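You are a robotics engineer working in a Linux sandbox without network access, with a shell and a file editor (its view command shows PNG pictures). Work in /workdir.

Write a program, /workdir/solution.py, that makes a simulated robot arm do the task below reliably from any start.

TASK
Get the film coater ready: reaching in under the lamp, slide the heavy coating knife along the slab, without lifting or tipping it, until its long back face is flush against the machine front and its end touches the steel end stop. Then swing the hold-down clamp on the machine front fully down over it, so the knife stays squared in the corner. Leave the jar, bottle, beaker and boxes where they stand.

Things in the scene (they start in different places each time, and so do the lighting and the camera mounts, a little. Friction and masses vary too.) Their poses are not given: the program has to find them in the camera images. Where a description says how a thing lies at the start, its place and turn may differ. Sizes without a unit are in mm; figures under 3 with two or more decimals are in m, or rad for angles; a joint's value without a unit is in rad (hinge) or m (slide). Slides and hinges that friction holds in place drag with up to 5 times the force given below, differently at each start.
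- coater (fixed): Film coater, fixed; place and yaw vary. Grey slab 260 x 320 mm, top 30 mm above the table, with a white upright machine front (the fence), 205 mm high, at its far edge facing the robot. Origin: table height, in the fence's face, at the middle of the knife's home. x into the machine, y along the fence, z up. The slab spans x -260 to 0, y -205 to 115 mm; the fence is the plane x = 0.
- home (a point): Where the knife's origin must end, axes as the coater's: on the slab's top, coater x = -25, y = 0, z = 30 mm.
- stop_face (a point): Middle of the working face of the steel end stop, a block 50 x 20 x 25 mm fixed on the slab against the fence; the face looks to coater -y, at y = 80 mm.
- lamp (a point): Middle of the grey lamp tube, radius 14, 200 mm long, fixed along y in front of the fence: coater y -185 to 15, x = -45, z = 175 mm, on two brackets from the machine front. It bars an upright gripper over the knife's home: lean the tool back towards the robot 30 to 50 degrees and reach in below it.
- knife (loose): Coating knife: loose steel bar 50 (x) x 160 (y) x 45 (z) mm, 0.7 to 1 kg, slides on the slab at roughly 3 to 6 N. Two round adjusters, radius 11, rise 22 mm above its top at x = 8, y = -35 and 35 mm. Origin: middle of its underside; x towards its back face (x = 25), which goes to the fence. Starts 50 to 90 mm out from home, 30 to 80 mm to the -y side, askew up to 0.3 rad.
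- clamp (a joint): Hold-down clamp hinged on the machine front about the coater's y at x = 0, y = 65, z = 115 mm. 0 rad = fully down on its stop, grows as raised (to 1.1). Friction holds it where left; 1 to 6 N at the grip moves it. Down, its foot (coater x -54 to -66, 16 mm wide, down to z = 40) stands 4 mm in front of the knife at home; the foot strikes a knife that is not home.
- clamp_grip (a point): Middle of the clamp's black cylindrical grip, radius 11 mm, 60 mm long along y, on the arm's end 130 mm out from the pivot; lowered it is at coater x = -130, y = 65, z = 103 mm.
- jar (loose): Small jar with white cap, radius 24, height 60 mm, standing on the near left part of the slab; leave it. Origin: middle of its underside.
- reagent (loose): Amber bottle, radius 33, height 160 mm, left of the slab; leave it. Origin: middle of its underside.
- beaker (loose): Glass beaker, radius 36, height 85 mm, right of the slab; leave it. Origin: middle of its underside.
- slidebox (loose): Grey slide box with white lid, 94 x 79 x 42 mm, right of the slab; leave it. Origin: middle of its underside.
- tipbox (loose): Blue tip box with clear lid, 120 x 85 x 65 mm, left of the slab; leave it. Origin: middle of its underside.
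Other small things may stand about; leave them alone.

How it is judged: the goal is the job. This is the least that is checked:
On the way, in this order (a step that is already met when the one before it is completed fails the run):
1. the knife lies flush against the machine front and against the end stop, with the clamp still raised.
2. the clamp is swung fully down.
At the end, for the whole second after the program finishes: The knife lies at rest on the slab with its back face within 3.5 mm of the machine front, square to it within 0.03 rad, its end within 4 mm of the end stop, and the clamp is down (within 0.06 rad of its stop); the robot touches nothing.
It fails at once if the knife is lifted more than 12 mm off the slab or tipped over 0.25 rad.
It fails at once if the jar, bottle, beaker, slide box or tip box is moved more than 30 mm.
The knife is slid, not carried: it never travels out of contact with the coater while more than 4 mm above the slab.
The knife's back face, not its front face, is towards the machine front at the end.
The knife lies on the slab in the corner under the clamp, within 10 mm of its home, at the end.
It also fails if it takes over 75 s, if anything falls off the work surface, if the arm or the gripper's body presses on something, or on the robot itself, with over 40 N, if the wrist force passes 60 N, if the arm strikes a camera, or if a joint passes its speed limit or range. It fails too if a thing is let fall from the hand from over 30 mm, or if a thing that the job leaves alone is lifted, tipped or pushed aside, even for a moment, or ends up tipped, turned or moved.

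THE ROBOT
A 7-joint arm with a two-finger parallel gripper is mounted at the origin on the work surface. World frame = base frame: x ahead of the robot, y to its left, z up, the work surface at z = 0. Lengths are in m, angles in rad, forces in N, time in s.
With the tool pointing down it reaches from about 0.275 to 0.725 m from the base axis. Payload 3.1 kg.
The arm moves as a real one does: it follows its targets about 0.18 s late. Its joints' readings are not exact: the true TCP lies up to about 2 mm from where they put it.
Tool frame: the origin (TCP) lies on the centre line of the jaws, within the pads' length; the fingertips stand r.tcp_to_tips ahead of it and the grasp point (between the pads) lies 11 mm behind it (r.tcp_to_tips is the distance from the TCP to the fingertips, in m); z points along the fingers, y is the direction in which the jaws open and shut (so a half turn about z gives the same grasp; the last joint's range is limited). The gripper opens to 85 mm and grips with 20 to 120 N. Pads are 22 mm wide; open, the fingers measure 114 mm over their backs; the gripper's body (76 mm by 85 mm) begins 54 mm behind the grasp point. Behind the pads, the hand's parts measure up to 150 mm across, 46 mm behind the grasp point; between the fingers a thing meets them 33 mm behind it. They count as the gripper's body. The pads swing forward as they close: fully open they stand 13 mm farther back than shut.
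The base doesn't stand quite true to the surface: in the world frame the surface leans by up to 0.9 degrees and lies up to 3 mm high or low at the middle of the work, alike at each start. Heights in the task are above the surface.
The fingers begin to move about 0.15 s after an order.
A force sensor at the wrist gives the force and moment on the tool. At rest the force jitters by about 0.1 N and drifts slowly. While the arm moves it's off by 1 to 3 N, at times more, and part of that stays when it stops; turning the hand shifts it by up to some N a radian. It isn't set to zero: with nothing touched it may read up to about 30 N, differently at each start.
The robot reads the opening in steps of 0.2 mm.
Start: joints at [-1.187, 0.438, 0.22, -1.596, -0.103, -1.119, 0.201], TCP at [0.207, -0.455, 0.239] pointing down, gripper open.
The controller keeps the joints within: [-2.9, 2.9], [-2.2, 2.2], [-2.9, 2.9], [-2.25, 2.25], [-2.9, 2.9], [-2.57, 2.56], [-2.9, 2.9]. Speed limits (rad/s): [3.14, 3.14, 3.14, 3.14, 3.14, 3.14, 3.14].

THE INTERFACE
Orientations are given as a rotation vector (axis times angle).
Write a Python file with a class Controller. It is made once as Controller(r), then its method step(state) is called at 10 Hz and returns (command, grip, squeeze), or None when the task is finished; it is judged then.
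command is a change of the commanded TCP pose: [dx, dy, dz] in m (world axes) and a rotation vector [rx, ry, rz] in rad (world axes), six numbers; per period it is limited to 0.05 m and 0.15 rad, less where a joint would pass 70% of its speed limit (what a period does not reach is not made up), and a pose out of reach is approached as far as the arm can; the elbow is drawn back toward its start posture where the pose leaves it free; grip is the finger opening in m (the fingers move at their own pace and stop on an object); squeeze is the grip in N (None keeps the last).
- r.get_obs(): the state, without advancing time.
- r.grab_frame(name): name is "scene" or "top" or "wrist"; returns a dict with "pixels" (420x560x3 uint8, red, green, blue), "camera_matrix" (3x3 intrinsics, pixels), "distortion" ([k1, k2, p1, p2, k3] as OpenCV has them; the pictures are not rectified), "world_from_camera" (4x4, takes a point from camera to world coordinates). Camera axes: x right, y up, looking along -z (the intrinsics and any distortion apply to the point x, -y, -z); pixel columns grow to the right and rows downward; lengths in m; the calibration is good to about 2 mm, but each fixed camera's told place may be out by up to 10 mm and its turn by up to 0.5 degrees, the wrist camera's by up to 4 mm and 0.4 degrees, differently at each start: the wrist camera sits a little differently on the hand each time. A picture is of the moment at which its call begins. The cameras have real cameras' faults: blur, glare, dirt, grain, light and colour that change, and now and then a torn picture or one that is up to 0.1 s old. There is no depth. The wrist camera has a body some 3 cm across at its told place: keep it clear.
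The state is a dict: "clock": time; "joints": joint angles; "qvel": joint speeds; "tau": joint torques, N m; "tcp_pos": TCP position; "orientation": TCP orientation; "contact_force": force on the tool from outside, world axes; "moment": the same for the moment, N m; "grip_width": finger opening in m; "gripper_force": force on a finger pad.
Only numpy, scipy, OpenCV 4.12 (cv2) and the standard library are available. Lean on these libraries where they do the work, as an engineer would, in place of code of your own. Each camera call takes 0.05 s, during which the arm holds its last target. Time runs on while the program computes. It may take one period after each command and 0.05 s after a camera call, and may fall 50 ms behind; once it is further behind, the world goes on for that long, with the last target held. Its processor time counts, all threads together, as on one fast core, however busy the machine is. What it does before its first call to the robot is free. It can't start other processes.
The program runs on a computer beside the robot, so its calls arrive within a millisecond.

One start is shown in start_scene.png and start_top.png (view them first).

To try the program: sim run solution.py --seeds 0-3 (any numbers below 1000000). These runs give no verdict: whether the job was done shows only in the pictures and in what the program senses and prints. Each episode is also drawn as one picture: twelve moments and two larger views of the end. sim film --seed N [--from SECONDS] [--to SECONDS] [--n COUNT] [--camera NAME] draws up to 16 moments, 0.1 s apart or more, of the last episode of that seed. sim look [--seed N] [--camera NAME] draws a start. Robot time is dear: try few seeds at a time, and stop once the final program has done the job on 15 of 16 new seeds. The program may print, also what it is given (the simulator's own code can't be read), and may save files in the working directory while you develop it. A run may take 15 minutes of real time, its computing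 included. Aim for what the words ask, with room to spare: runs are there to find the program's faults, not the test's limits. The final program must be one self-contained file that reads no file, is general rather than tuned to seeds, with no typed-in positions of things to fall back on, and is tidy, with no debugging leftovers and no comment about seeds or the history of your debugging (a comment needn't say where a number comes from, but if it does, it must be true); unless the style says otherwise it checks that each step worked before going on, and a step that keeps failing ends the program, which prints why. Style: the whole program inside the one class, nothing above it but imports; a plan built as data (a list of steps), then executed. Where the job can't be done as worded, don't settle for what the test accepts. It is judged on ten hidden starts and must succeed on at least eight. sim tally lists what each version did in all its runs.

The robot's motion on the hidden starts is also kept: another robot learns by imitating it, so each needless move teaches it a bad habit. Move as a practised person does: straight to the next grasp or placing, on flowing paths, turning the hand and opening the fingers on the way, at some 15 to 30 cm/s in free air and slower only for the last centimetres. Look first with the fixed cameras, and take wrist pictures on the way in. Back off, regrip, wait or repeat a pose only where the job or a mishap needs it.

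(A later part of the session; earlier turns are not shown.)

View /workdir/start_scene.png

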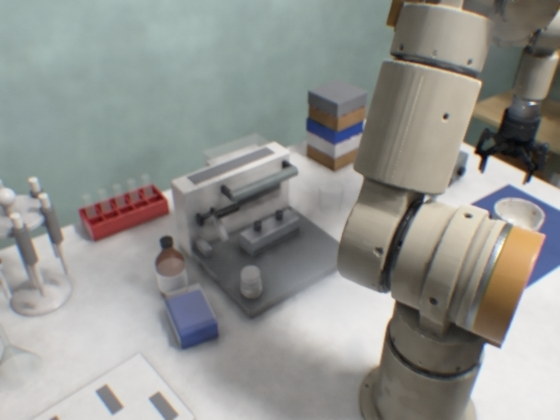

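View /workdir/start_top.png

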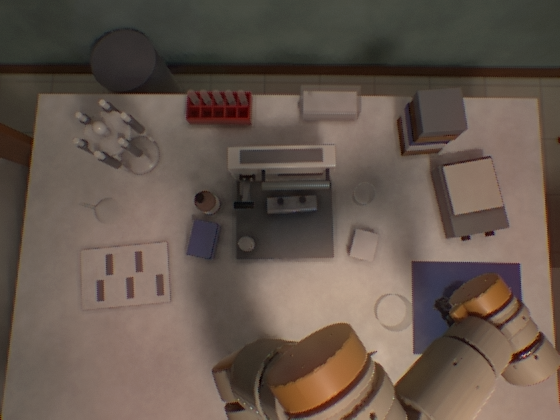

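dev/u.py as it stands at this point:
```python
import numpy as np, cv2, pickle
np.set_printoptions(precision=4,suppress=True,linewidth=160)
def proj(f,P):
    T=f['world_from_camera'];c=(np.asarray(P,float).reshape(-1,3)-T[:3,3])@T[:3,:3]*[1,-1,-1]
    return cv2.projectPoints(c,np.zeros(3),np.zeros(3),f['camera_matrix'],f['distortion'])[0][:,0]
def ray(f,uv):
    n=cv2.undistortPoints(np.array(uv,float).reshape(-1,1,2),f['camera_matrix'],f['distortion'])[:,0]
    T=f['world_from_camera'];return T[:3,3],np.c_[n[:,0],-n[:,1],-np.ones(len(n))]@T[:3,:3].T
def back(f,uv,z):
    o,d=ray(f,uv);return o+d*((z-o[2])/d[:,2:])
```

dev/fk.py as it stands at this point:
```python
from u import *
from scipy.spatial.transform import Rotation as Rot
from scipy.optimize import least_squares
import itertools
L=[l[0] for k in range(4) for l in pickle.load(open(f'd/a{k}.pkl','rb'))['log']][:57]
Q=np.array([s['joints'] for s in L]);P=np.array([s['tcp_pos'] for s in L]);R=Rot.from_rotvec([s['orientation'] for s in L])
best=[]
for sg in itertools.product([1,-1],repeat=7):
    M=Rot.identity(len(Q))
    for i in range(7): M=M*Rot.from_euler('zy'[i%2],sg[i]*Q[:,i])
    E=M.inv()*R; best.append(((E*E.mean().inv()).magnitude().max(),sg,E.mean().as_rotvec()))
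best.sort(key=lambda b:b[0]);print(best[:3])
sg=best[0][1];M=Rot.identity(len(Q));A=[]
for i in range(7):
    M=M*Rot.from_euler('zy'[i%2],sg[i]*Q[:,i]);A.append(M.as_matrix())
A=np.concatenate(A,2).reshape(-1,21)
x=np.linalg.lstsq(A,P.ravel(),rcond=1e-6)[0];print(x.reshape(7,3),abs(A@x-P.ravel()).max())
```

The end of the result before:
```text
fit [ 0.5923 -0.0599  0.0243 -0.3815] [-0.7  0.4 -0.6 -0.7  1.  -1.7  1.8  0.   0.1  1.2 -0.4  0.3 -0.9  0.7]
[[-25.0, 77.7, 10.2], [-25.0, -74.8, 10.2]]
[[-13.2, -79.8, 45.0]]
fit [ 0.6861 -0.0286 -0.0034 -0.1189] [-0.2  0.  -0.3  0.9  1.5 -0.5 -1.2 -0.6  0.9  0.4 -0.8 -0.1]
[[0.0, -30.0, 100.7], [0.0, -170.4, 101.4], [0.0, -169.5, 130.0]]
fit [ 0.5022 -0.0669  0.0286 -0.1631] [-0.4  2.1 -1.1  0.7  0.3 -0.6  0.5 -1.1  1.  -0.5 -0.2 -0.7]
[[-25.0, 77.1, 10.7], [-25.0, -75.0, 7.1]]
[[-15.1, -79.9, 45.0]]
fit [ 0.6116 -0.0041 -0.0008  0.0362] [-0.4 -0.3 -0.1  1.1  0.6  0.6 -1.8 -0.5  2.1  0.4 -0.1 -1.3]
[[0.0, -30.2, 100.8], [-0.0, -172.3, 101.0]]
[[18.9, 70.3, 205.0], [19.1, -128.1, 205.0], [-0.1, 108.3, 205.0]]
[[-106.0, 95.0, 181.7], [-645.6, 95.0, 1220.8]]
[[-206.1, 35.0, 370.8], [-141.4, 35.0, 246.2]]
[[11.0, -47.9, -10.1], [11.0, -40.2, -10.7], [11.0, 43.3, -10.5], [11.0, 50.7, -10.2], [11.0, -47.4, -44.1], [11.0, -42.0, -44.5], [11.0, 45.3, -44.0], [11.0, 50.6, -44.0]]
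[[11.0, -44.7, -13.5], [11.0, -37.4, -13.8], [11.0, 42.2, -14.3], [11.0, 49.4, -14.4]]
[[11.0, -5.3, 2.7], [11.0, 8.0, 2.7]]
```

```bash
cd /workdir; cat > solution.py <<'E'
import cv2
import numpy as np
from scipy.interpolate import BPoly
from scipy.spatial.transform import Rotation


class Controller:
    """Slides the coating knife into its corner, then swings the clamp down.

    The open hand cups the knife's near right corner, one fingertip on the front face and
    one on the end face, so a single stroke turns the knife square and takes it to both the
    fence and the stop. The shut fingertips then press the clamp's grip down along its arc.
    The wrist camera is kept on the robot's side of the hand, away from the lamp.

    A thing's pose is (x, y, z, yaw). Units are m, rad, N and s.
    """

    PERIOD = 0.1

    # The coater, in its own frame.
    HOME = np.array([-0.025, 0.0, 0.030, 0.0])
    PIVOT = np.array([0.0, 0.065, 0.115])
    GRIP_ARM = np.array([-0.130, 0.0, -0.012])
    GRIP_RADIUS = 0.011

    # The hand.
    OPEN = 0.085
    PAD_HALF_WIDTH = 0.011
    PAD_SWING = 0.013

    # How the hand meets the knife and the clamp.
    CUP_TURN = 0.42
    CUP_HEIGHT = 0.027
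    CUP_ROLL = 0.08
    LEAN_OUTSIDE = 0.55
    LEAN_UNDER_LAMP = 0.70
    CLAMP_TURN = 0.70
    CLAMP_LEAN = 0.35

    class Failure(Exception):
        """A step cannot be completed."""

    def __init__(self, r):
        cv2.setNumThreads(1)
        self.r = r
        self.state = None
        self.position = self.rotation = None
        self.opening = self.OPEN
        self.force_zero = np.zeros(3)
        self.coater = self.knife = self.clamp_angle = None
        self.sightings = []
        plan = [
            ("find the coater, knife and clamp", self.survey),
            ("reach to the knife", self.reach_knife),
            ("slide the knife", self.slide_knife),
            ("seat the knife", self.seat_knife),
            ("reach to the clamp", self.reach_clamp),
            ("lower the clamp", self.lower_clamp),
            ("withdraw", self.withdraw),
        ]
        self.run = self.execute(plan)

    def step(self, state):
        self.state = state
        if self.position is None:
            self.position = np.array(state["tcp_pos"])
            self.rotation = Rotation.from_rotvec(state["orientation"])
        command = next(self.run, None)
        return None if command is None else (command, self.opening, 60.0)

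    def execute(self, plan):
        for name, action in plan:
            self.phase = name
            try:
                yield from action()
            except self.Failure as reason:
                print(f"Stopped: could not {name}: {reason}.")
                return

    # ---- steps

    def survey(self):
        top, scene = self.picture("top"), self.picture("scene")
        in_top, s0 = self.fit([top], self.coater_edges, [0.65, 0, 0, 0], [0.12, 0.18, 0, 0.36], 0.009, 4)
        in_scene, s1 = self.fit([scene], self.coater_edges, in_top, [0.04, 0.04, 0, 0.04], 0.006, 3)
        views = [self.seen_from(top, in_top), self.seen_from(scene, in_scene)]
        knife, s2 = self.fit(views, self.knife_edges, self.HOME - [0.07, 0.055, 0, 0], [0.032, 0.036, 0, 0.4], 0.004, 3)
        angles = np.arange(0.0, 1.15, 0.02)
        scores = [sum(self.match(v, self.clamp_edges(v["eye"], a), np.zeros((1, 3)), 0)[0] for v in views) / 2 for a in angles]
        self.clamp_angle = angles[np.argmax(scores)]
        self.coater = (in_top + in_scene) / 2
        self.knife = self.compose(self.coater, knife)
        print("survey", in_top, in_scene, knife, self.clamp_angle, np.array([s0, s1, s2, max(scores)]))
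        self.dbg = views, knife, scores
        yield from ()

    def reach_knife(self):
        start, turned = self.position, self.rotation
        aim = self.knife.copy()

        def path(u):
            end, rotation = self.cup(aim, self.LEAN_OUTSIDE)
            ahead = [(-0.06, -0.06, 0.20), (-0.05, -0.04, 0.10), (-0.035, -0.03, 0.005), (-0.014, -0.010, 0)]
            points = [start, *(end + self.yawed(aim[3]).apply(ahead))]
            return self.curve(points, u), self.blend(turned, rotation, self.ease(u / 0.6))

        looks = [0.16, 0.12, 0.08, 0.05, 0.03]
        for left in self.pace(path, 0.28, last=0.06):
            if looks and left < looks[0]:
                looks.pop(0)
                self.sight()
            aim += np.clip(self.knife - aim, -0.005, 0.005) * [1, 1, 1, 0] + [0, 0, 0, 0.5 * (self.knife - aim)[3]]
            yield self.towards(*path(self.u))

    def sight(self):
        view = self.picture("wrist")
        knife, s = self.fit([view], self.knife_edges, self.knife, [0.021, 0.021, 0, 0.08], 0.003, 4)
        coater, s1 = self.fit([view], self.coater_edges, self.coater + (knife - self.knife) * [1, 1, 0, 0], [0.008, 0.008, 0, 0.02], 0.002, 3)
        print("sight", knife, s, coater, s1)
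        self.sightings.append((knife, coater))
        self.knife, self.coater = np.median(self.sightings, axis=0)

    def slide_knife(self):
        start = self.compose(self.knife, [-0.014, -0.010, 0, 0])
        touch = self.compose(self.knife, [0.008, 0.012, 0, 0])
        end = self.compose(self.coater, self.HOME - [0.005, 0.008, 0, 0])

        def path(u):
            pose = self.curve([start, touch, touch, end], u)
            share = self.ease((u - 0.3) / 0.7)
            pose[3] = start[3] + (end[3] - start[3]) * share
            return self.cup(pose, self.LEAN_OUTSIDE + (self.LEAN_UNDER_LAMP - self.LEAN_OUTSIDE) * share)

        self.force_zero = np.array(self.state["contact_force"])
        for _ in self.pace(path, 0.08, first=0.06, last=0.012):
            yield self.towards(*path(self.u))

    def seat_knife(self):
        axes = self.yawed(self.coater[3])
        for i in range(30):
            push = axes.inv().apply(self.push())
            move = np.clip(([14, 12, 0] - push) * 0.0001, -0.001, 0.001)
            yield self.towards(self.position + axes.apply(move), self.rotation)
        self.picture("wrist")

    def reach_clamp(self):
        start, turned = self.position, self.rotation
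        axes = self.yawed(self.coater[3])
        end, rotation = self.press(self.clamp_angle + 0.12)
        above = self.press(self.clamp_angle + 0.3)[0]
        points = [start, start + axes.apply([-0.06, -0.03, 0.03]), start + axes.apply([-0.12, -0.03, 0.10]),
                  above + axes.apply([-0.09, -0.10, 0.03]), above + axes.apply([-0.01, -0.02, 0.04]), end]

        def path(u):
            return self.curve(points, u), self.blend(turned, rotation, self.ease((u - 0.15) / 0.7))

        for _ in self.pace(path, 0.25, last=0.06):
            if self.u > 0.25:
                self.opening = 0.0
            yield self.towards(*path(self.u))

    def lower_clamp(self):
        top = self.clamp_angle + 0.12
        self.force_zero = np.array(self.state["contact_force"])

        def path(u):
            return self.press(top + (0.06 - top) * u)

        for _ in self.pace(path, 0.10, first=0.06, last=0.015):
            yield self.towards(*path(self.u))
        angle = 0.06
        while angle > -0.1 and np.linalg.norm(self.push()) < 25:
            angle -= 0.008
            yield self.towards(*self.press(angle))
        self.picture("wrist")

    def withdraw(self):
        start, rotation = self.position, self.rotation

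        def path(u):
            return start + rotation.apply([0, 0, -0.04 * u]), rotation

        for _ in self.pace(path, 0.2):
            yield self.towards(*path(self.u))

    # ---- hand poses

    @staticmethod
    def hand(heading, lean, roll):
        return Rotation.from_euler("ZXY", [heading, roll, np.pi - lean])

    def cup(self, knife, lean):
        """TCP pose at which the open fingertips touch the knife's front and end faces."""
        rotation = self.hand(knife[3] + self.CUP_TURN, lean, self.CUP_ROLL)
        half = self.OPEN / 2
        between = [-0.025 + half * np.sin(self.CUP_TURN), -0.080 + half * np.cos(self.CUP_TURN), self.CUP_HEIGHT, 0]
        edge = [-self.PAD_HALF_WIDTH, 0, self.r.tcp_to_tips - self.PAD_SWING]
        return self.compose(knife, between)[:3] - rotation.apply(edge), rotation

    def press(self, angle):
        """TCP pose at which the shut fingertips' lower edge rests on top of the clamp's grip."""
        rotation = self.hand(self.coater[3] + self.CLAMP_TURN, self.CLAMP_LEAN, 0)
        crown = self.PIVOT + Rotation.from_euler("y", angle).apply(self.GRIP_ARM + [0, 0, self.GRIP_RADIUS])
        edge = [self.PAD_HALF_WIDTH, 0, self.r.tcp_to_tips]
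        return self.compose(self.coater, [*crown, 0])[:3] - rotation.apply(edge), rotation

    # ---- motion

    def towards(self, position, rotation):
        command = np.r_[position - self.position, (rotation * self.rotation.inv()).as_rotvec()]
        self.position, self.rotation = position, rotation
        return command

    def pace(self, path, speed, first=0.0, last=0.0):
        accel, turn_rate = 0.6, 1.1
        us = np.linspace(0, 1, 41)
        points, rotations = zip(*map(path, us))
        rotations = Rotation.concatenate(rotations)
        lengths = np.linalg.norm(np.diff(points, axis=0), axis=1)
        turns = (rotations[1:] * rotations[:-1].inv()).magnitude()
        gone = np.r_[0, np.cumsum(lengths)]
        left = gone[-1] - gone
        speeds = np.sqrt(np.minimum(speed**2, np.minimum(first**2 + 2 * accel * gone, last**2 + accel * left)))
        times = np.r_[0, np.cumsum(np.maximum(2 * lengths / (speeds[1:] + speeds[:-1]), turns / turn_rate))]
        for t in np.linspace(0, times[-1], int(np.ceil(times[-1] / self.PERIOD)) + 1)[1:]:
            self.u = np.interp(t, times, us)
            yield np.interp(t, times, left)

    def push(self):
        return self.force_zero - self.state["contact_force"]

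    # ---- geometry

    @staticmethod
    def yawed(yaw):
        return Rotation.from_rotvec([0, 0, yaw])

    def compose(self, frame, pose):
        return frame + np.r_[self.yawed(frame[3]).apply(pose[:3]), pose[3]]

    @staticmethod
    def curve(points, u):
        return BPoly(np.array(points)[:, None], [0, 1])(u)

    @staticmethod
    def ease(u):
        u = np.clip(u, 0, 1)
        return u * u * (3 - 2 * u)

    @staticmethod
    def blend(start, end, share):
        return Rotation.from_rotvec((end * start.inv()).as_rotvec() * share) * start

    # ---- vision

    def picture(self, camera):
        frame = self.r.grab_frame(camera)
        grey = cv2.cvtColor(frame["pixels"], cv2.COLOR_RGB2GRAY)
        lens, place = frame["camera_matrix"], frame["world_from_camera"]
        maps = cv2.initUndistortRectifyMap(lens, frame["distortion"], None, lens, grey.shape[::-1], cv2.CV_32FC1)
        image = cv2.remap(np.sqrt(grey.astype(np.float32) + 4), *maps, cv2.INTER_LINEAR, borderMode=cv2.BORDER_REPLICATE)
        return {"image": image, "eye": place[:3, 3], "project": lens @ (place[:3, :3] * [1, -1, -1]).T, "slopes": {}}

    def seen_from(self, view, frame):
        axes = self.yawed(frame[3]).as_matrix()
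        return dict(view, eye=(view["eye"] - frame[:3]) @ axes, project=view["project"] @ axes)

    @staticmethod
    def slopes(view, blur):
        if blur not in view["slopes"]:
            smooth = cv2.GaussianBlur(view["image"], None, blur)
            gx, gy = (cv2.Sobel(smooth, cv2.CV_32F, *order, scale=blur / 8) for order in ((1, 0), (0, 1)))
            contrast = np.sqrt(cv2.GaussianBlur(gx * gx + gy * gy, None, 3 * blur) + 0.15**2)
            view["slopes"][blur] = cv2.merge([gx / contrast, gy / contrast])
        return view["slopes"][blur]

    def match(self, view, edges, places, yaw, grain=0.0):
        points, tangents, sided = edges
        project = view["project"] @ self.yawed(yaw).as_matrix()
        model = (points @ project.T).astype(np.float32)
        shifts = ((places - view["eye"]) @ view["project"].T).astype(np.float32)
        middle = model + shifts.mean(axis=0)
        along = tangents @ project.T
        along = along[:, :2] - along[:, 2:] * middle[:, :2] / middle[:, 2:]
        tx, ty = (along / np.linalg.norm(along, axis=1, keepdims=True)).astype(np.float32).T
        focal = np.sqrt(abs(np.linalg.det(project)))
        blur = max(1.0, round(1.2 * grain * focal / np.median(middle[:, 2])) / 2)
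        u, v, depth = (shifts[:, None, i] + model[:, i] for i in range(3))
        gx, gy = cv2.split(cv2.remap(self.slopes(view, blur), u / depth, v / depth, cv2.INTER_LINEAR))
        across = gy * tx - gx * ty
        return (np.where(sided, across, abs(across)) - 0.5 * abs(gx * tx + gy * ty)).mean(axis=1)

    def fit(self, views, model, guess, span, grain, rounds):
        pose = np.array(guess, float)
        edges = [model(self.seen_from(view, pose)["eye"]) for view in views]
        steps = grain * np.array([1, 1, 1, 1 / np.linalg.norm(edges[0][0][:, :2], axis=1).max()])
        counts = np.ceil(span / steps)
        for _ in range(rounds):
            *axes, yaws = (p + s * np.arange(-n, n + 1) for p, s, n in zip(pose, steps, counts))
            places = np.stack(np.meshgrid(*axes), axis=-1).reshape(-1, 3)
            scores = np.mean([[self.match(view, e, places, yaw, steps[0]) for yaw in yaws] for view, e in zip(views, edges)], axis=0)
            i, j = np.unravel_index(scores.argmax(), scores.shape)
            pose = np.r_[places[j], yaws[i]]
            steps, counts = steps / 2, 2 * np.sign(counts)
        return pose, float(scores.max())

    @staticmethod
    def sample(lines, spacing):
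        """Points along polylines given in mm; a sided line is darker on its left."""
        points, tangents, sided = [], [], []
        for corners, dark_left in lines:
            corners = np.array(corners, float)
            for a, b in zip(corners, corners[1:]):
                n = max(1, round(np.linalg.norm(b - a) / spacing))
                points += [a + (b - a) * (i + 0.5) / n for i in range(n)]
                tangents += [b - a] * n
                sided += [dark_left] * n
        return np.array(points) / 1000, np.array(tangents), np.array(sided)

    @staticmethod
    def flanks(a, b, radius, eye, dark):
        a, b = np.array(a, float), np.array(b, float)
        side = np.cross(b - a, 1000 * eye - a)
        side *= radius / np.linalg.norm(side)
        return [([a + side, b + side], dark), ([b - side, a - side], dark)]

    def coater_edges(self, eye):
        slab = [(0, 115, 30), (-260, 115, 30), (-260, -205, 30), (0, -205, 30)]
        lines = [
            ([(0, -205, 30), (0, 45, 30)], True),
            ([(0, -30, 130), (0, -30, 100), (0, -170, 100), (0, -170, 130)], True),
            ([(15, 75, 205), (15, -165, 205), (55, -165, 205), (55, 75, 205), (15, 75, 205)], True),
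            ([(0, -205, 30), (0, -205, 205), (70, -205, 205), (70, 115, 205), (0, 115, 205), (0, -205, 205)], False),
            *self.flanks((-45, -185, 175), (-45, 15, 175), 14, eye, False),
        ]
        for a, b, side_seen in zip(slab, slab[1:], (eye[1] > 0.115, eye[0] < -0.260, eye[1] < -0.205)):
            lines.append((np.array([a, b]) * [1, 1, not side_seen], True))
        return self.sample(lines, 14)

    def knife_edges(self, eye):
        lines = [
            ([(-25, 80, 45), (-25, -80, 45), (25, -80, 45), (25, 80, 45), (-25, 80, 45)], False),
            ([(-25, 80, 45), (-25, 80, 0), (-25, -80, 0), (-25, -80, 45)], False),
        ]
        for y in (-80, 80):
            if 1000 * eye[1] / y > 1:
                lines.append(([(-25, y, 0), (25, y, 0), (25, y, 45)], False))
        half = np.arctan2(eye[1], eye[0]) + np.linspace(-np.pi / 2, np.pi / 2, 9)
        near = 11 * np.c_[np.cos(half), np.sin(half), 0 * half]
        for y in (-35, 35):
            lines += [((8, y, 45) + near, True), ((8, y, 67) - near, True)]
            lines += self.flanks((8, y, 45), (8, y, 67), 11, eye, True)
        return self.sample(lines, 6)

    def clamp_edges(self, eye, angle):
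        swing = Rotation.from_euler("y", angle)
        grip = 1000 * (self.PIVOT + swing.apply(self.GRIP_ARM))
        (one, _), (other, _) = self.flanks(grip - [0, 30, 0], grip + [0, 30, 0], 11, eye, True)
        foot = 1000 * self.PIVOT + swing.apply([(-66, -8, -20), (-66, -8, -75), (-66, 8, -75), (-66, 8, -20)])
        return self.sample([([*one, *other, one[0]], True), (foot, False)], 4)
E
cat > dev/vis.py <<'E'
import sys,time;sys.path.insert(0,'..')
from u import *
from solution import Controller
class R:
    tcp_to_tips=.008
    def __init__(s,d):s.d=d
    def grab_frame(s,n):return s.d[n]
def draw(c,v,items,z=3,crop=True):
    im=cv2.cvtColor(cv2.resize(cv2.normalize(v['image'],None,0,255,cv2.NORM_MINMAX).astype('u1'),None,fx=z,fy=z,interpolation=cv2.INTER_CUBIC),cv2.COLOR_GRAY2BGR)
    for k,(m,pose) in enumerate(items):
        w=c.seen_from(v,np.array(pose,float));P=m(w['eye'])[0];h=(P-w['eye'])@w['project'].T;uv=(h[:,:2]/h[:,2:]+.5)*z
        if k==0:m0=uv.mean(0)
        for p in uv:cv2.circle(im,tuple(np.clip(p,-9999,9999).astype(int).tolist()),1,[(0,255,0),(0,0,255),(255,255,0)][k],-1)
    return cv2.getRectSubPix(im,(500,500),tuple(m0+[0,30])) if crop else im
if __name__=='__main__':
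  out=[]
  for fn in sys.argv[1:]:
    d=pickle.load(open(fn,'rb'));c=Controller(R(d));t=time.process_time();list(c.survey());print(time.process_time()-t)
    views,k,sc=c.dbg;print(np.array(sc)[::2].round(1))
    out.append(np.vstack([draw(c,v,[(c.coater_edges,[0]*4),(c.knife_edges,k),(lambda e:c.clamp_edges(e,c.clamp_angle),[0]*4)],z) for v,z in zip(views,(3.6,2.6))]))
  cv2.imwrite('v.png',np.hstack(out))
E
cd dev; OMP_NUM_THREADS=1 python3 vis.py d/a?.pkl
```

View /workdir/dev/v.png

```text
survey [ 0.6781 -0.0844  0.     -0.148 ] [ 0.6631 -0.0694  0.     -0.1434] [-0.08   -0.034   0.03    0.1432] 0.9 [0.6689 0.8374 0.6518 0.5373]
0.36407291799999997
[-0.  -0.1 -0.1 -0.  -0.  -0.   0.   0.  -0.1 -0.1 -0.   0.   0.  -0.  -0.  -0.1 -0.1 -0.2 -0.2 -0.1  0.1  0.2  0.5  0.5  0.2  0.1 -0.  -0.1 -0. ]
survey [ 0.5971 -0.0169  0.      0.0413] [ 0.6196 -0.0019  0.      0.0413] [-0.093  -0.056   0.03   -0.1909] 0.88 [0.4355 0.794  0.6389 0.2633]
0.3008326229999999
[-0.  -0.  -0.  -0.  -0.1 -0.   0.1  0.2  0.2  0.2  0.1 -0.  -0.1 -0.2 -0.   0.1  0.1  0.1  0.1 -0.  -0.1  0.1  0.3  0.1 -0.   0.  -0.  -0.1  0.1]
survey [ 0.6973 -0.0292  0.     -0.1239] [ 0.6703 -0.0127  0.     -0.1101] [-0.089  -0.044   0.03   -0.2506] 0.7000000000000001 [0.724  0.8756 0.8737 0.8002]
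0.31669783399999996
[-0.  -0.1 -0.1 -0.2 -0.1 -0.   0.   0.1  0.  -0.1 -0.2 -0.2 -0.1 -0.   0.   0.2  0.4  0.7  0.8  0.4  0.1  0.1 -0.  -0.   0.1  0.1  0.1  0.1  0.1]
survey [0.6264 0.1001 0.     0.1377] [0.6354 0.0896 0.     0.1423] [-0.103  -0.058   0.03   -0.0477] 0.72 [0.9118 0.9942 0.9089 0.7194]
0.33783952400000006
[ 0.1  0.1  0.   0.1  0.   0.   0.1  0.1  0.1  0.1  0.  -0.1 -0.  -0.  -0.   0.1  0.2  0.5  0.7  0.4  0.1  0.1 -0.  -0.1 -0.   0.1  0.1  0.1  0. ]
```

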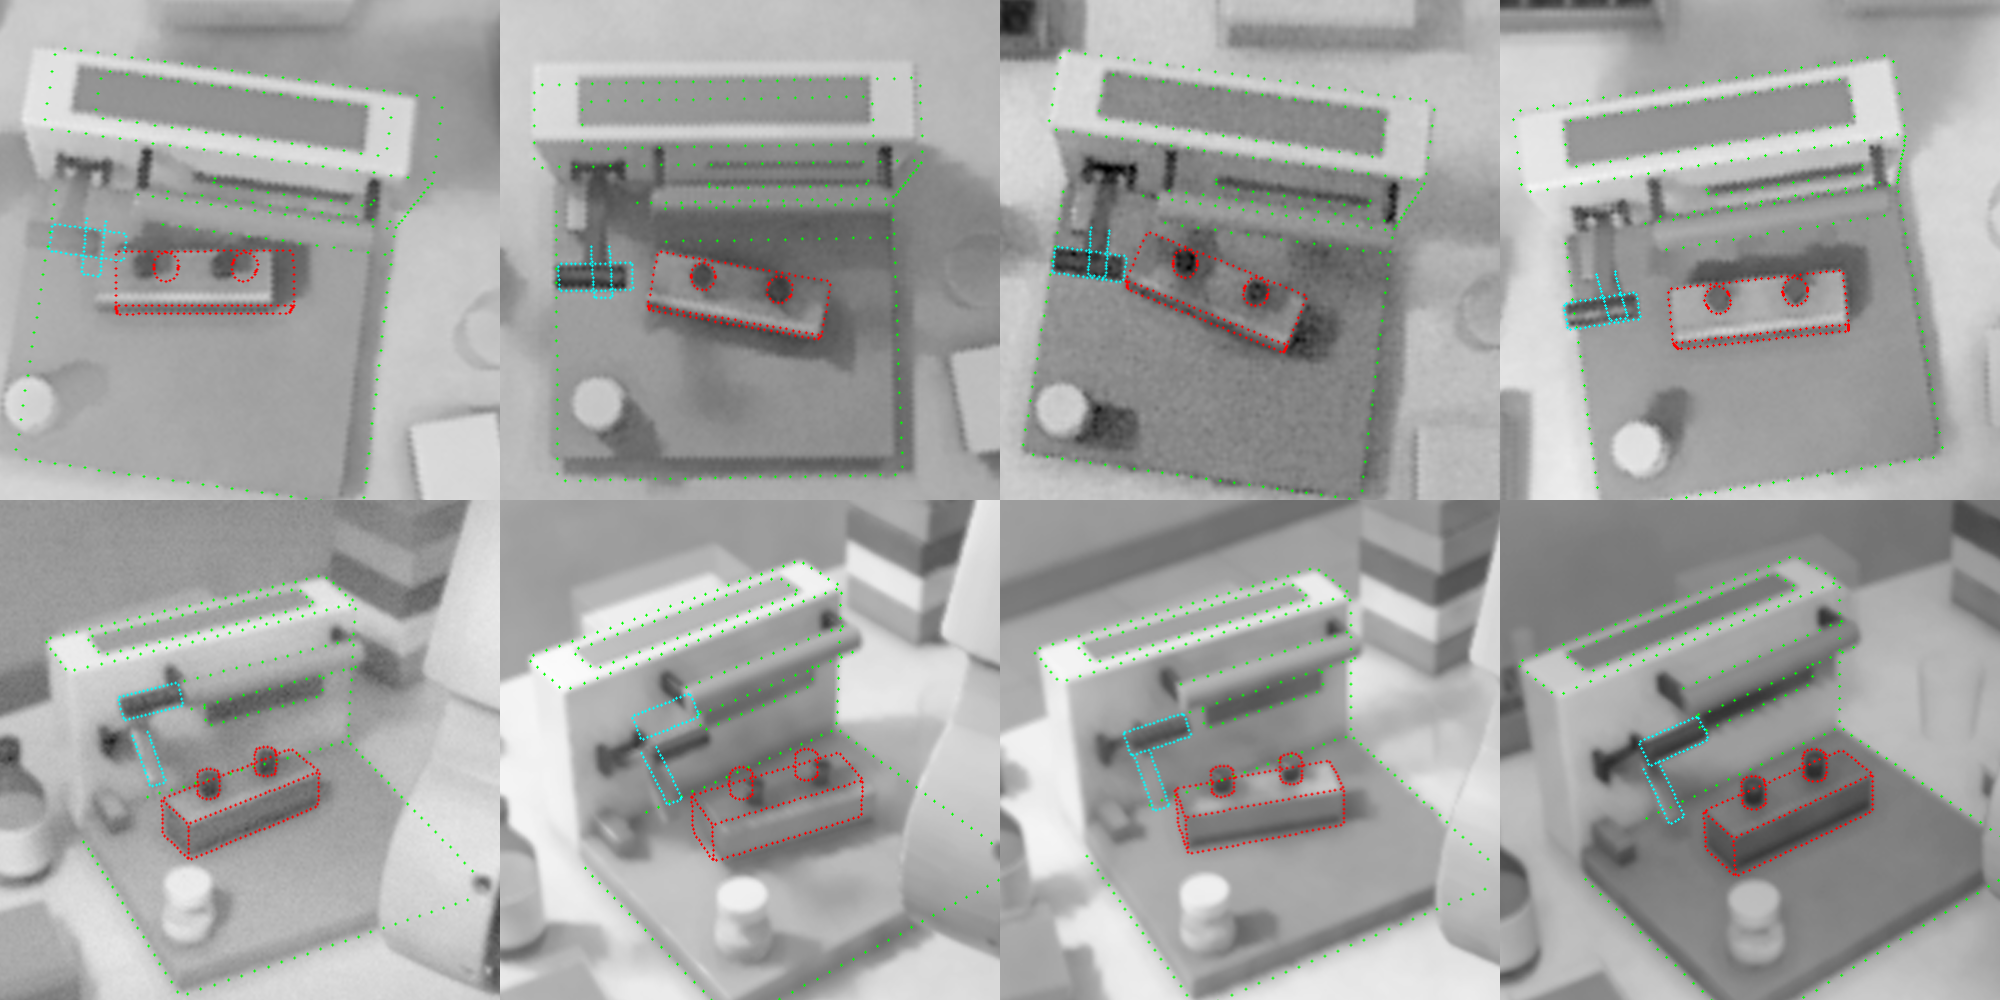

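```bash
cd /workdir; python3 - <<'E'
s=open('solution.py').read()
a=s.index("    def fit(self");b=s.index("    @staticmethod\n    def sample")
s=s[:a]+'''    def fit(self, views, model, guess, span, grain, rounds, tries=1):
        guess = np.array(guess, float)
        edges = [model(self.seen_from(view, guess)["eye"]) for view in views]
        steps = grain * np.array([1, 1, 1, 1 / np.linalg.norm(edges[0][0][:, :2], axis=1).max()])

        def peaks(centre, steps, counts, number):
            *axes, yaws = (c + s * np.arange(-n, n + 1) for c, s, n in zip(centre, steps, counts))
            grid = np.stack(np.meshgrid(*axes, yaws, indexing="ij"), axis=-1)
            places = grid[..., 0, :3].reshape(-1, 3)
            scores = np.mean([[self.match(view, e, places, yaw, steps[0]) for yaw in yaws]
                              for view, e in zip(views, edges)], axis=0).T.reshape(grid.shape[:-1])
            peak = scores == maximum_filter(scores, 3)
            best = np.argsort(-scores[peak])[:number]
            return list(zip(grid[peak][best], scores[peak][best]))

        found = peaks(guess, steps, np.ceil(span / steps), tries)
        for level in range(1, rounds):
            found = [peaks(pose, steps / 2**level, 2 * np.sign(span), 1)[0] for pose, _ in found]
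            found = [max(found, key=lambda item: item[1])]
        return found[0]

'''+s[b:]
s=s.replace("from scipy.spatial","from scipy.ndimage import maximum_filter\nfrom scipy.spatial")
s=s.replace("0.36], 0.009, 4)","0.3], 0.008, 4, 8)").replace("0.04], 0.006, 3)","0.04], 0.005, 3, 4)").replace("0.4], 0.004, 3)","0.4], 0.004, 3, 3)")
s=s.replace("n = max(1, round(np.linalg.norm(b - a) / spacing))","n = max(1, round((np.linalg.norm(b - a) / spacing) ** 0.6))")
s=s.replace("sample(lines, 14)","sample(lines, 5)").replace("sample(lines, 6)","sample(lines, 2)").replace("(foot, False)], 4)","(foot, False)], 1)")
a=s.index("        slab = [(0, 115");b=s.index("    def knife_edges")
s=s[:a]+'''        lines = [
            ([(0, 115, 30), (-260, 115, 30), (-260, -205, 30), (0, -205, 30)], False),
            ([(0, -205, 30), (0, 45, 30)], True),
            ([(0, -30, 130), (0, -30, 100), (0, -170, 100), (0, -170, 130)], True),
            ([(15, 75, 205), (15, -165, 205), (55, -165, 205), (55, 75, 205), (15, 75, 205)], True),
            ([(0, -205, 30), (0, -205, 205), (70, -205, 205), (70, 115, 205), (0, 115, 205), (0, -205, 205)], False),
            *self.flanks((-45, -185, 175), (-45, 15, 175), 14, eye, False),
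        ]
        return self.sample(lines, 5)

'''+s[b:]
open('solution.py','w').write(s)
E
cd dev; OMP_NUM_THREADS=1 python3 vis.py d/a?.pkl
cat > wv.py <<'E'
from vis import *
out=[]
for k in range(4):
    d=pickle.load(open(f'd/a{k}.pkl','rb'));c=Controller(R(d));list(c.survey());k0,c0=c.knife,c.coater
    for i in (9,10,11,12,13,14,15,16,17):
        d['wrist']=d['fr'][i];c.knife,c.coater,c.sightings=k0,c0,[];t=time.process_time();c.sight()
    print(time.process_time()-t)
    out.append(draw(c,c.picture('wrist'),[(c.coater_edges,c.coater),(c.knife_edges,c.knife)],1.7,False))
cv2.imwrite('w.png',np.vstack([np.hstack(out[:2]),np.hstack(out[2:])]))
E
OMP_NUM_THREADS=1 python3 wv.py
```

View /workdir/dev/v.png

View /workdir/dev/w.png

```text
survey [ 0.682  -0.064   0.     -0.1579] [ 0.6633 -0.0703  0.     -0.1501] [-0.082  -0.036   0.03    0.1551] 0.9 [0.8806 0.7959 0.9159 0.6664]
0.5030548080000001
[-0.1 -0.1 -0.1 -0.1 -0.1 -0.  -0.  -0.  -0.1 -0.   0.   0.1  0.1  0.1  0.  -0.  -0.1 -0.2 -0.2 -0.   0.2  0.3  0.6  0.6  0.3  0.1  0.  -0.1 -0. ]
survey [ 0.616  -0.013   0.      0.0279] [ 0.621  -0.0018  0.      0.0279] [-0.112 -0.06   0.03  -0.179] 0.66 [0.8304 0.8008 0.8478 0.7142]
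0.2591451899999999
[ 0.   0.1  0.1  0.1  0.1  0.1  0.1  0.1  0.1  0.1  0.1  0.1  0.1  0.1  0.3  0.4  0.7  0.7  0.4  0.1 -0.   0.  -0.1 -0.1  0.1  0.2  0.2  0.2  0.1]
survey [ 0.698 -0.028  0.    -0.13 ] [ 0.6718 -0.0093  0.     -0.1339] [-0.09   -0.047   0.03   -0.2506] 0.7000000000000001 [0.8338 0.8628 0.9063 0.656 ]
0.26458707400000003
[ 0.1  0.  -0.1 -0.1 -0.1 -0.   0.   0.  -0.  -0.1 -0.2 -0.1 -0.   0.   0.1  0.2  0.4  0.6  0.6  0.2  0.1  0.  -0.  -0.   0.   0.  -0.   0.   0.1]
survey [0.626  0.1    0.     0.1424] [0.6348 0.09   0.     0.1385] [-0.103  -0.058   0.03   -0.0597] 0.72 [0.9087 0.9205 0.916  0.7338]
0.28411760899999994
[ 0.1  0.1  0.   0.1  0.1  0.   0.1  0.1  0.1  0.1  0.1 -0.  -0.   0.   0.   0.1  0.2  0.5  0.7  0.5  0.1  0.1  0.  -0.1 -0.   0.1  0.1  0.1  0.1]
survey [ 0.682  -0.064   0.     -0.1579] [ 0.6633 -0.0703  0.     -0.1501] [-0.082  -0.036   0.03    0.1551] 0.9 [0.8806 0.7959 0.9159 0.6664]
sight [ 0.5804 -0.0871  0.03    0.0145] 0.86811686 [ 0.669  -0.0611  0.     -0.137 ] 0.38246402
sight [ 0.5812 -0.0867  0.03    0.01  ] 0.96424186 [ 0.6687 -0.0607  0.     -0.1339] 0.4809985
sight [ 0.5819 -0.0864  0.03    0.01  ] 1.0156085 [ 0.669  -0.0609  0.     -0.1339] 0.47111517
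sight [ 0.5819 -0.0867  0.03    0.01  ] 1.0340779 [ 0.6685 -0.0607  0.     -0.1293] 0.48454016
sight [ 0.5823 -0.0867  0.03    0.01  ] 1.0174077 [ 0.6699 -0.0612  0.     -0.137 ] 0.4240092
sight [ 0.5827 -0.0867  0.03    0.0056] 0.994493 [ 0.6703 -0.0622  0.     -0.1339] 0.35823262
sight [ 0.5831 -0.0871  0.03    0.0056] 0.95675164 [ 0.6711 -0.0626  0.     -0.1385] 0.359549
sight [ 0.5831 -0.0871  0.03    0.0056] 0.9341479 [ 0.6716 -0.0626  0.     -0.1385] 0.35664862
sight [ 0.5831 -0.0875  0.03    0.0011] 0.9340111 [ 0.6711 -0.0625  0.     -0.137 ] 0.35258782
0.06948464700000012
survey [ 0.616  -0.013   0.      0.0279] [ 0.621  -0.0018  0.      0.0279] [-0.112 -0.06   0.03  -0.179] 0.66 [0.8304 0.8008 0.8478 0.7142]
sight [ 0.5015 -0.0648  0.03   -0.1914] 0.52065253 [ 0.6108 -0.0007  0.      0.031 ] 0.3678186
sight [ 0.5015 -0.066   0.03   -0.1779] 0.72991306 [ 0.6108 -0.0019  0.      0.0356] 0.44082445
sight [ 0.503  -0.0641  0.03   -0.169 ] 0.7972529 [ 0.6098 -0.0035  0.      0.048 ] 0.5002722
sight [ 0.5015 -0.0667  0.03   -0.1735] 0.8191739 [ 0.6113 -0.0026  0.      0.0356] 0.5415169
sight [ 0.5026 -0.0671  0.03   -0.1779] 0.7631359 [ 0.6114 -0.0025  0.      0.0325] 0.40045226
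sight [ 0.5018 -0.0667  0.03   -0.1735] 0.74739903 [ 0.6116 -0.0041  0.      0.0402] 0.4132259
sight [ 0.5022 -0.066   0.03   -0.1735] 0.77124715 [ 0.6125 -0.0044  0.      0.0387] 0.39791405
sight [ 0.5022 -0.066   0.03   -0.1735] 0.77424717 [ 0.6125 -0.0034  0.      0.0387] 0.38789126
sight [ 0.5022 -0.066   0.03   -0.1735] 0.7702289 [ 0.6125 -0.0039  0.      0.0402] 0.40790766
0.07643133400000002
survey [ 0.698 -0.028  0.    -0.13 ] [ 0.6718 -0.0093  0.     -0.1339] [-0.09   -0.047   0.03   -0.2506] 0.7000000000000001 [0.8338 0.8628 0.9063 0.656 ]
sight [ 0.585  -0.0639  0.03   -0.3825] 0.8070931 [ 0.6849 -0.0286  0.     -0.1273] 0.3120582
sight [ 0.5865 -0.0616  0.03   -0.387 ] 0.79547423 [ 0.6814 -0.0299  0.     -0.1072] 0.367351
sight [ 0.5872 -0.0609  0.03   -0.3915] 0.7663441 [ 0.6836 -0.0266  0.     -0.1227] 0.41982865
sight [ 0.5861 -0.0642  0.03   -0.387 ] 0.7776847 [ 0.6835 -0.0265  0.     -0.1211] 0.45984986
sight [ 0.5865 -0.0639  0.03   -0.387 ] 0.77314216 [ 0.6814 -0.0281  0.     -0.1041] 0.39373282
sight [ 0.5865 -0.0635  0.03   -0.387 ] 0.74734724 [ 0.6859 -0.0277  0.     -0.1289] 0.34275016
sight [ 0.5868 -0.0635  0.03   -0.387 ] 0.7538658 [ 0.6823 -0.0277  0.     -0.101 ] 0.2898668
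sight [ 0.5872 -0.0635  0.03   -0.387 ] 0.7535265 [ 0.6851 -0.0277  0.     -0.1072] 0.28147513
sight [ 0.5872 -0.0635  0.03   -0.387 ] 0.74347615 [ 0.6836 -0.0277  0.     -0.101 ] 0.27489573
0.06547918399999997
survey [0.626  0.1    0.     0.1424] [0.6348 0.09   0.     0.1385] [-0.103  -0.058   0.03   -0.0597] 0.72 [0.9087 0.9205 0.916  0.7338]
sight [0.5361 0.0243 0.03   0.1032] 0.61916536 [0.6255 0.0951 0.     0.1621] 0.38514337
sight [0.535  0.0183 0.03   0.0853] 0.9637438 [0.6284 0.0946 0.     0.1405] 0.44477472
sight [0.5354 0.0186 0.03   0.0853] 0.9467608 [0.6273 0.096  0.     0.1498] 0.524719
sight [0.5354 0.0183 0.03   0.0898] 0.92974436 [0.6278 0.0946 0.     0.1405] 0.53354824
sight [0.5358 0.0186 0.03   0.0853] 0.91746104 [0.6281 0.0955 0.     0.1467] 0.5217787
sight [0.5365 0.0168 0.03   0.0808] 0.7591958 [0.6279 0.0961 0.     0.1467] 0.41692954
sight [0.5369 0.0164 0.03   0.0853] 0.7466408 [0.6293 0.0948 0.     0.142 ] 0.3508037
sight [0.5369 0.0183 0.03   0.0853] 0.80170643 [0.6298 0.0941 0.     0.1389] 0.35003242
sight [0.5365 0.0183 0.03   0.0898] 0.80480236 [0.6299 0.0941 0.     0.1374] 0.34968343
0.043330897999999785
```

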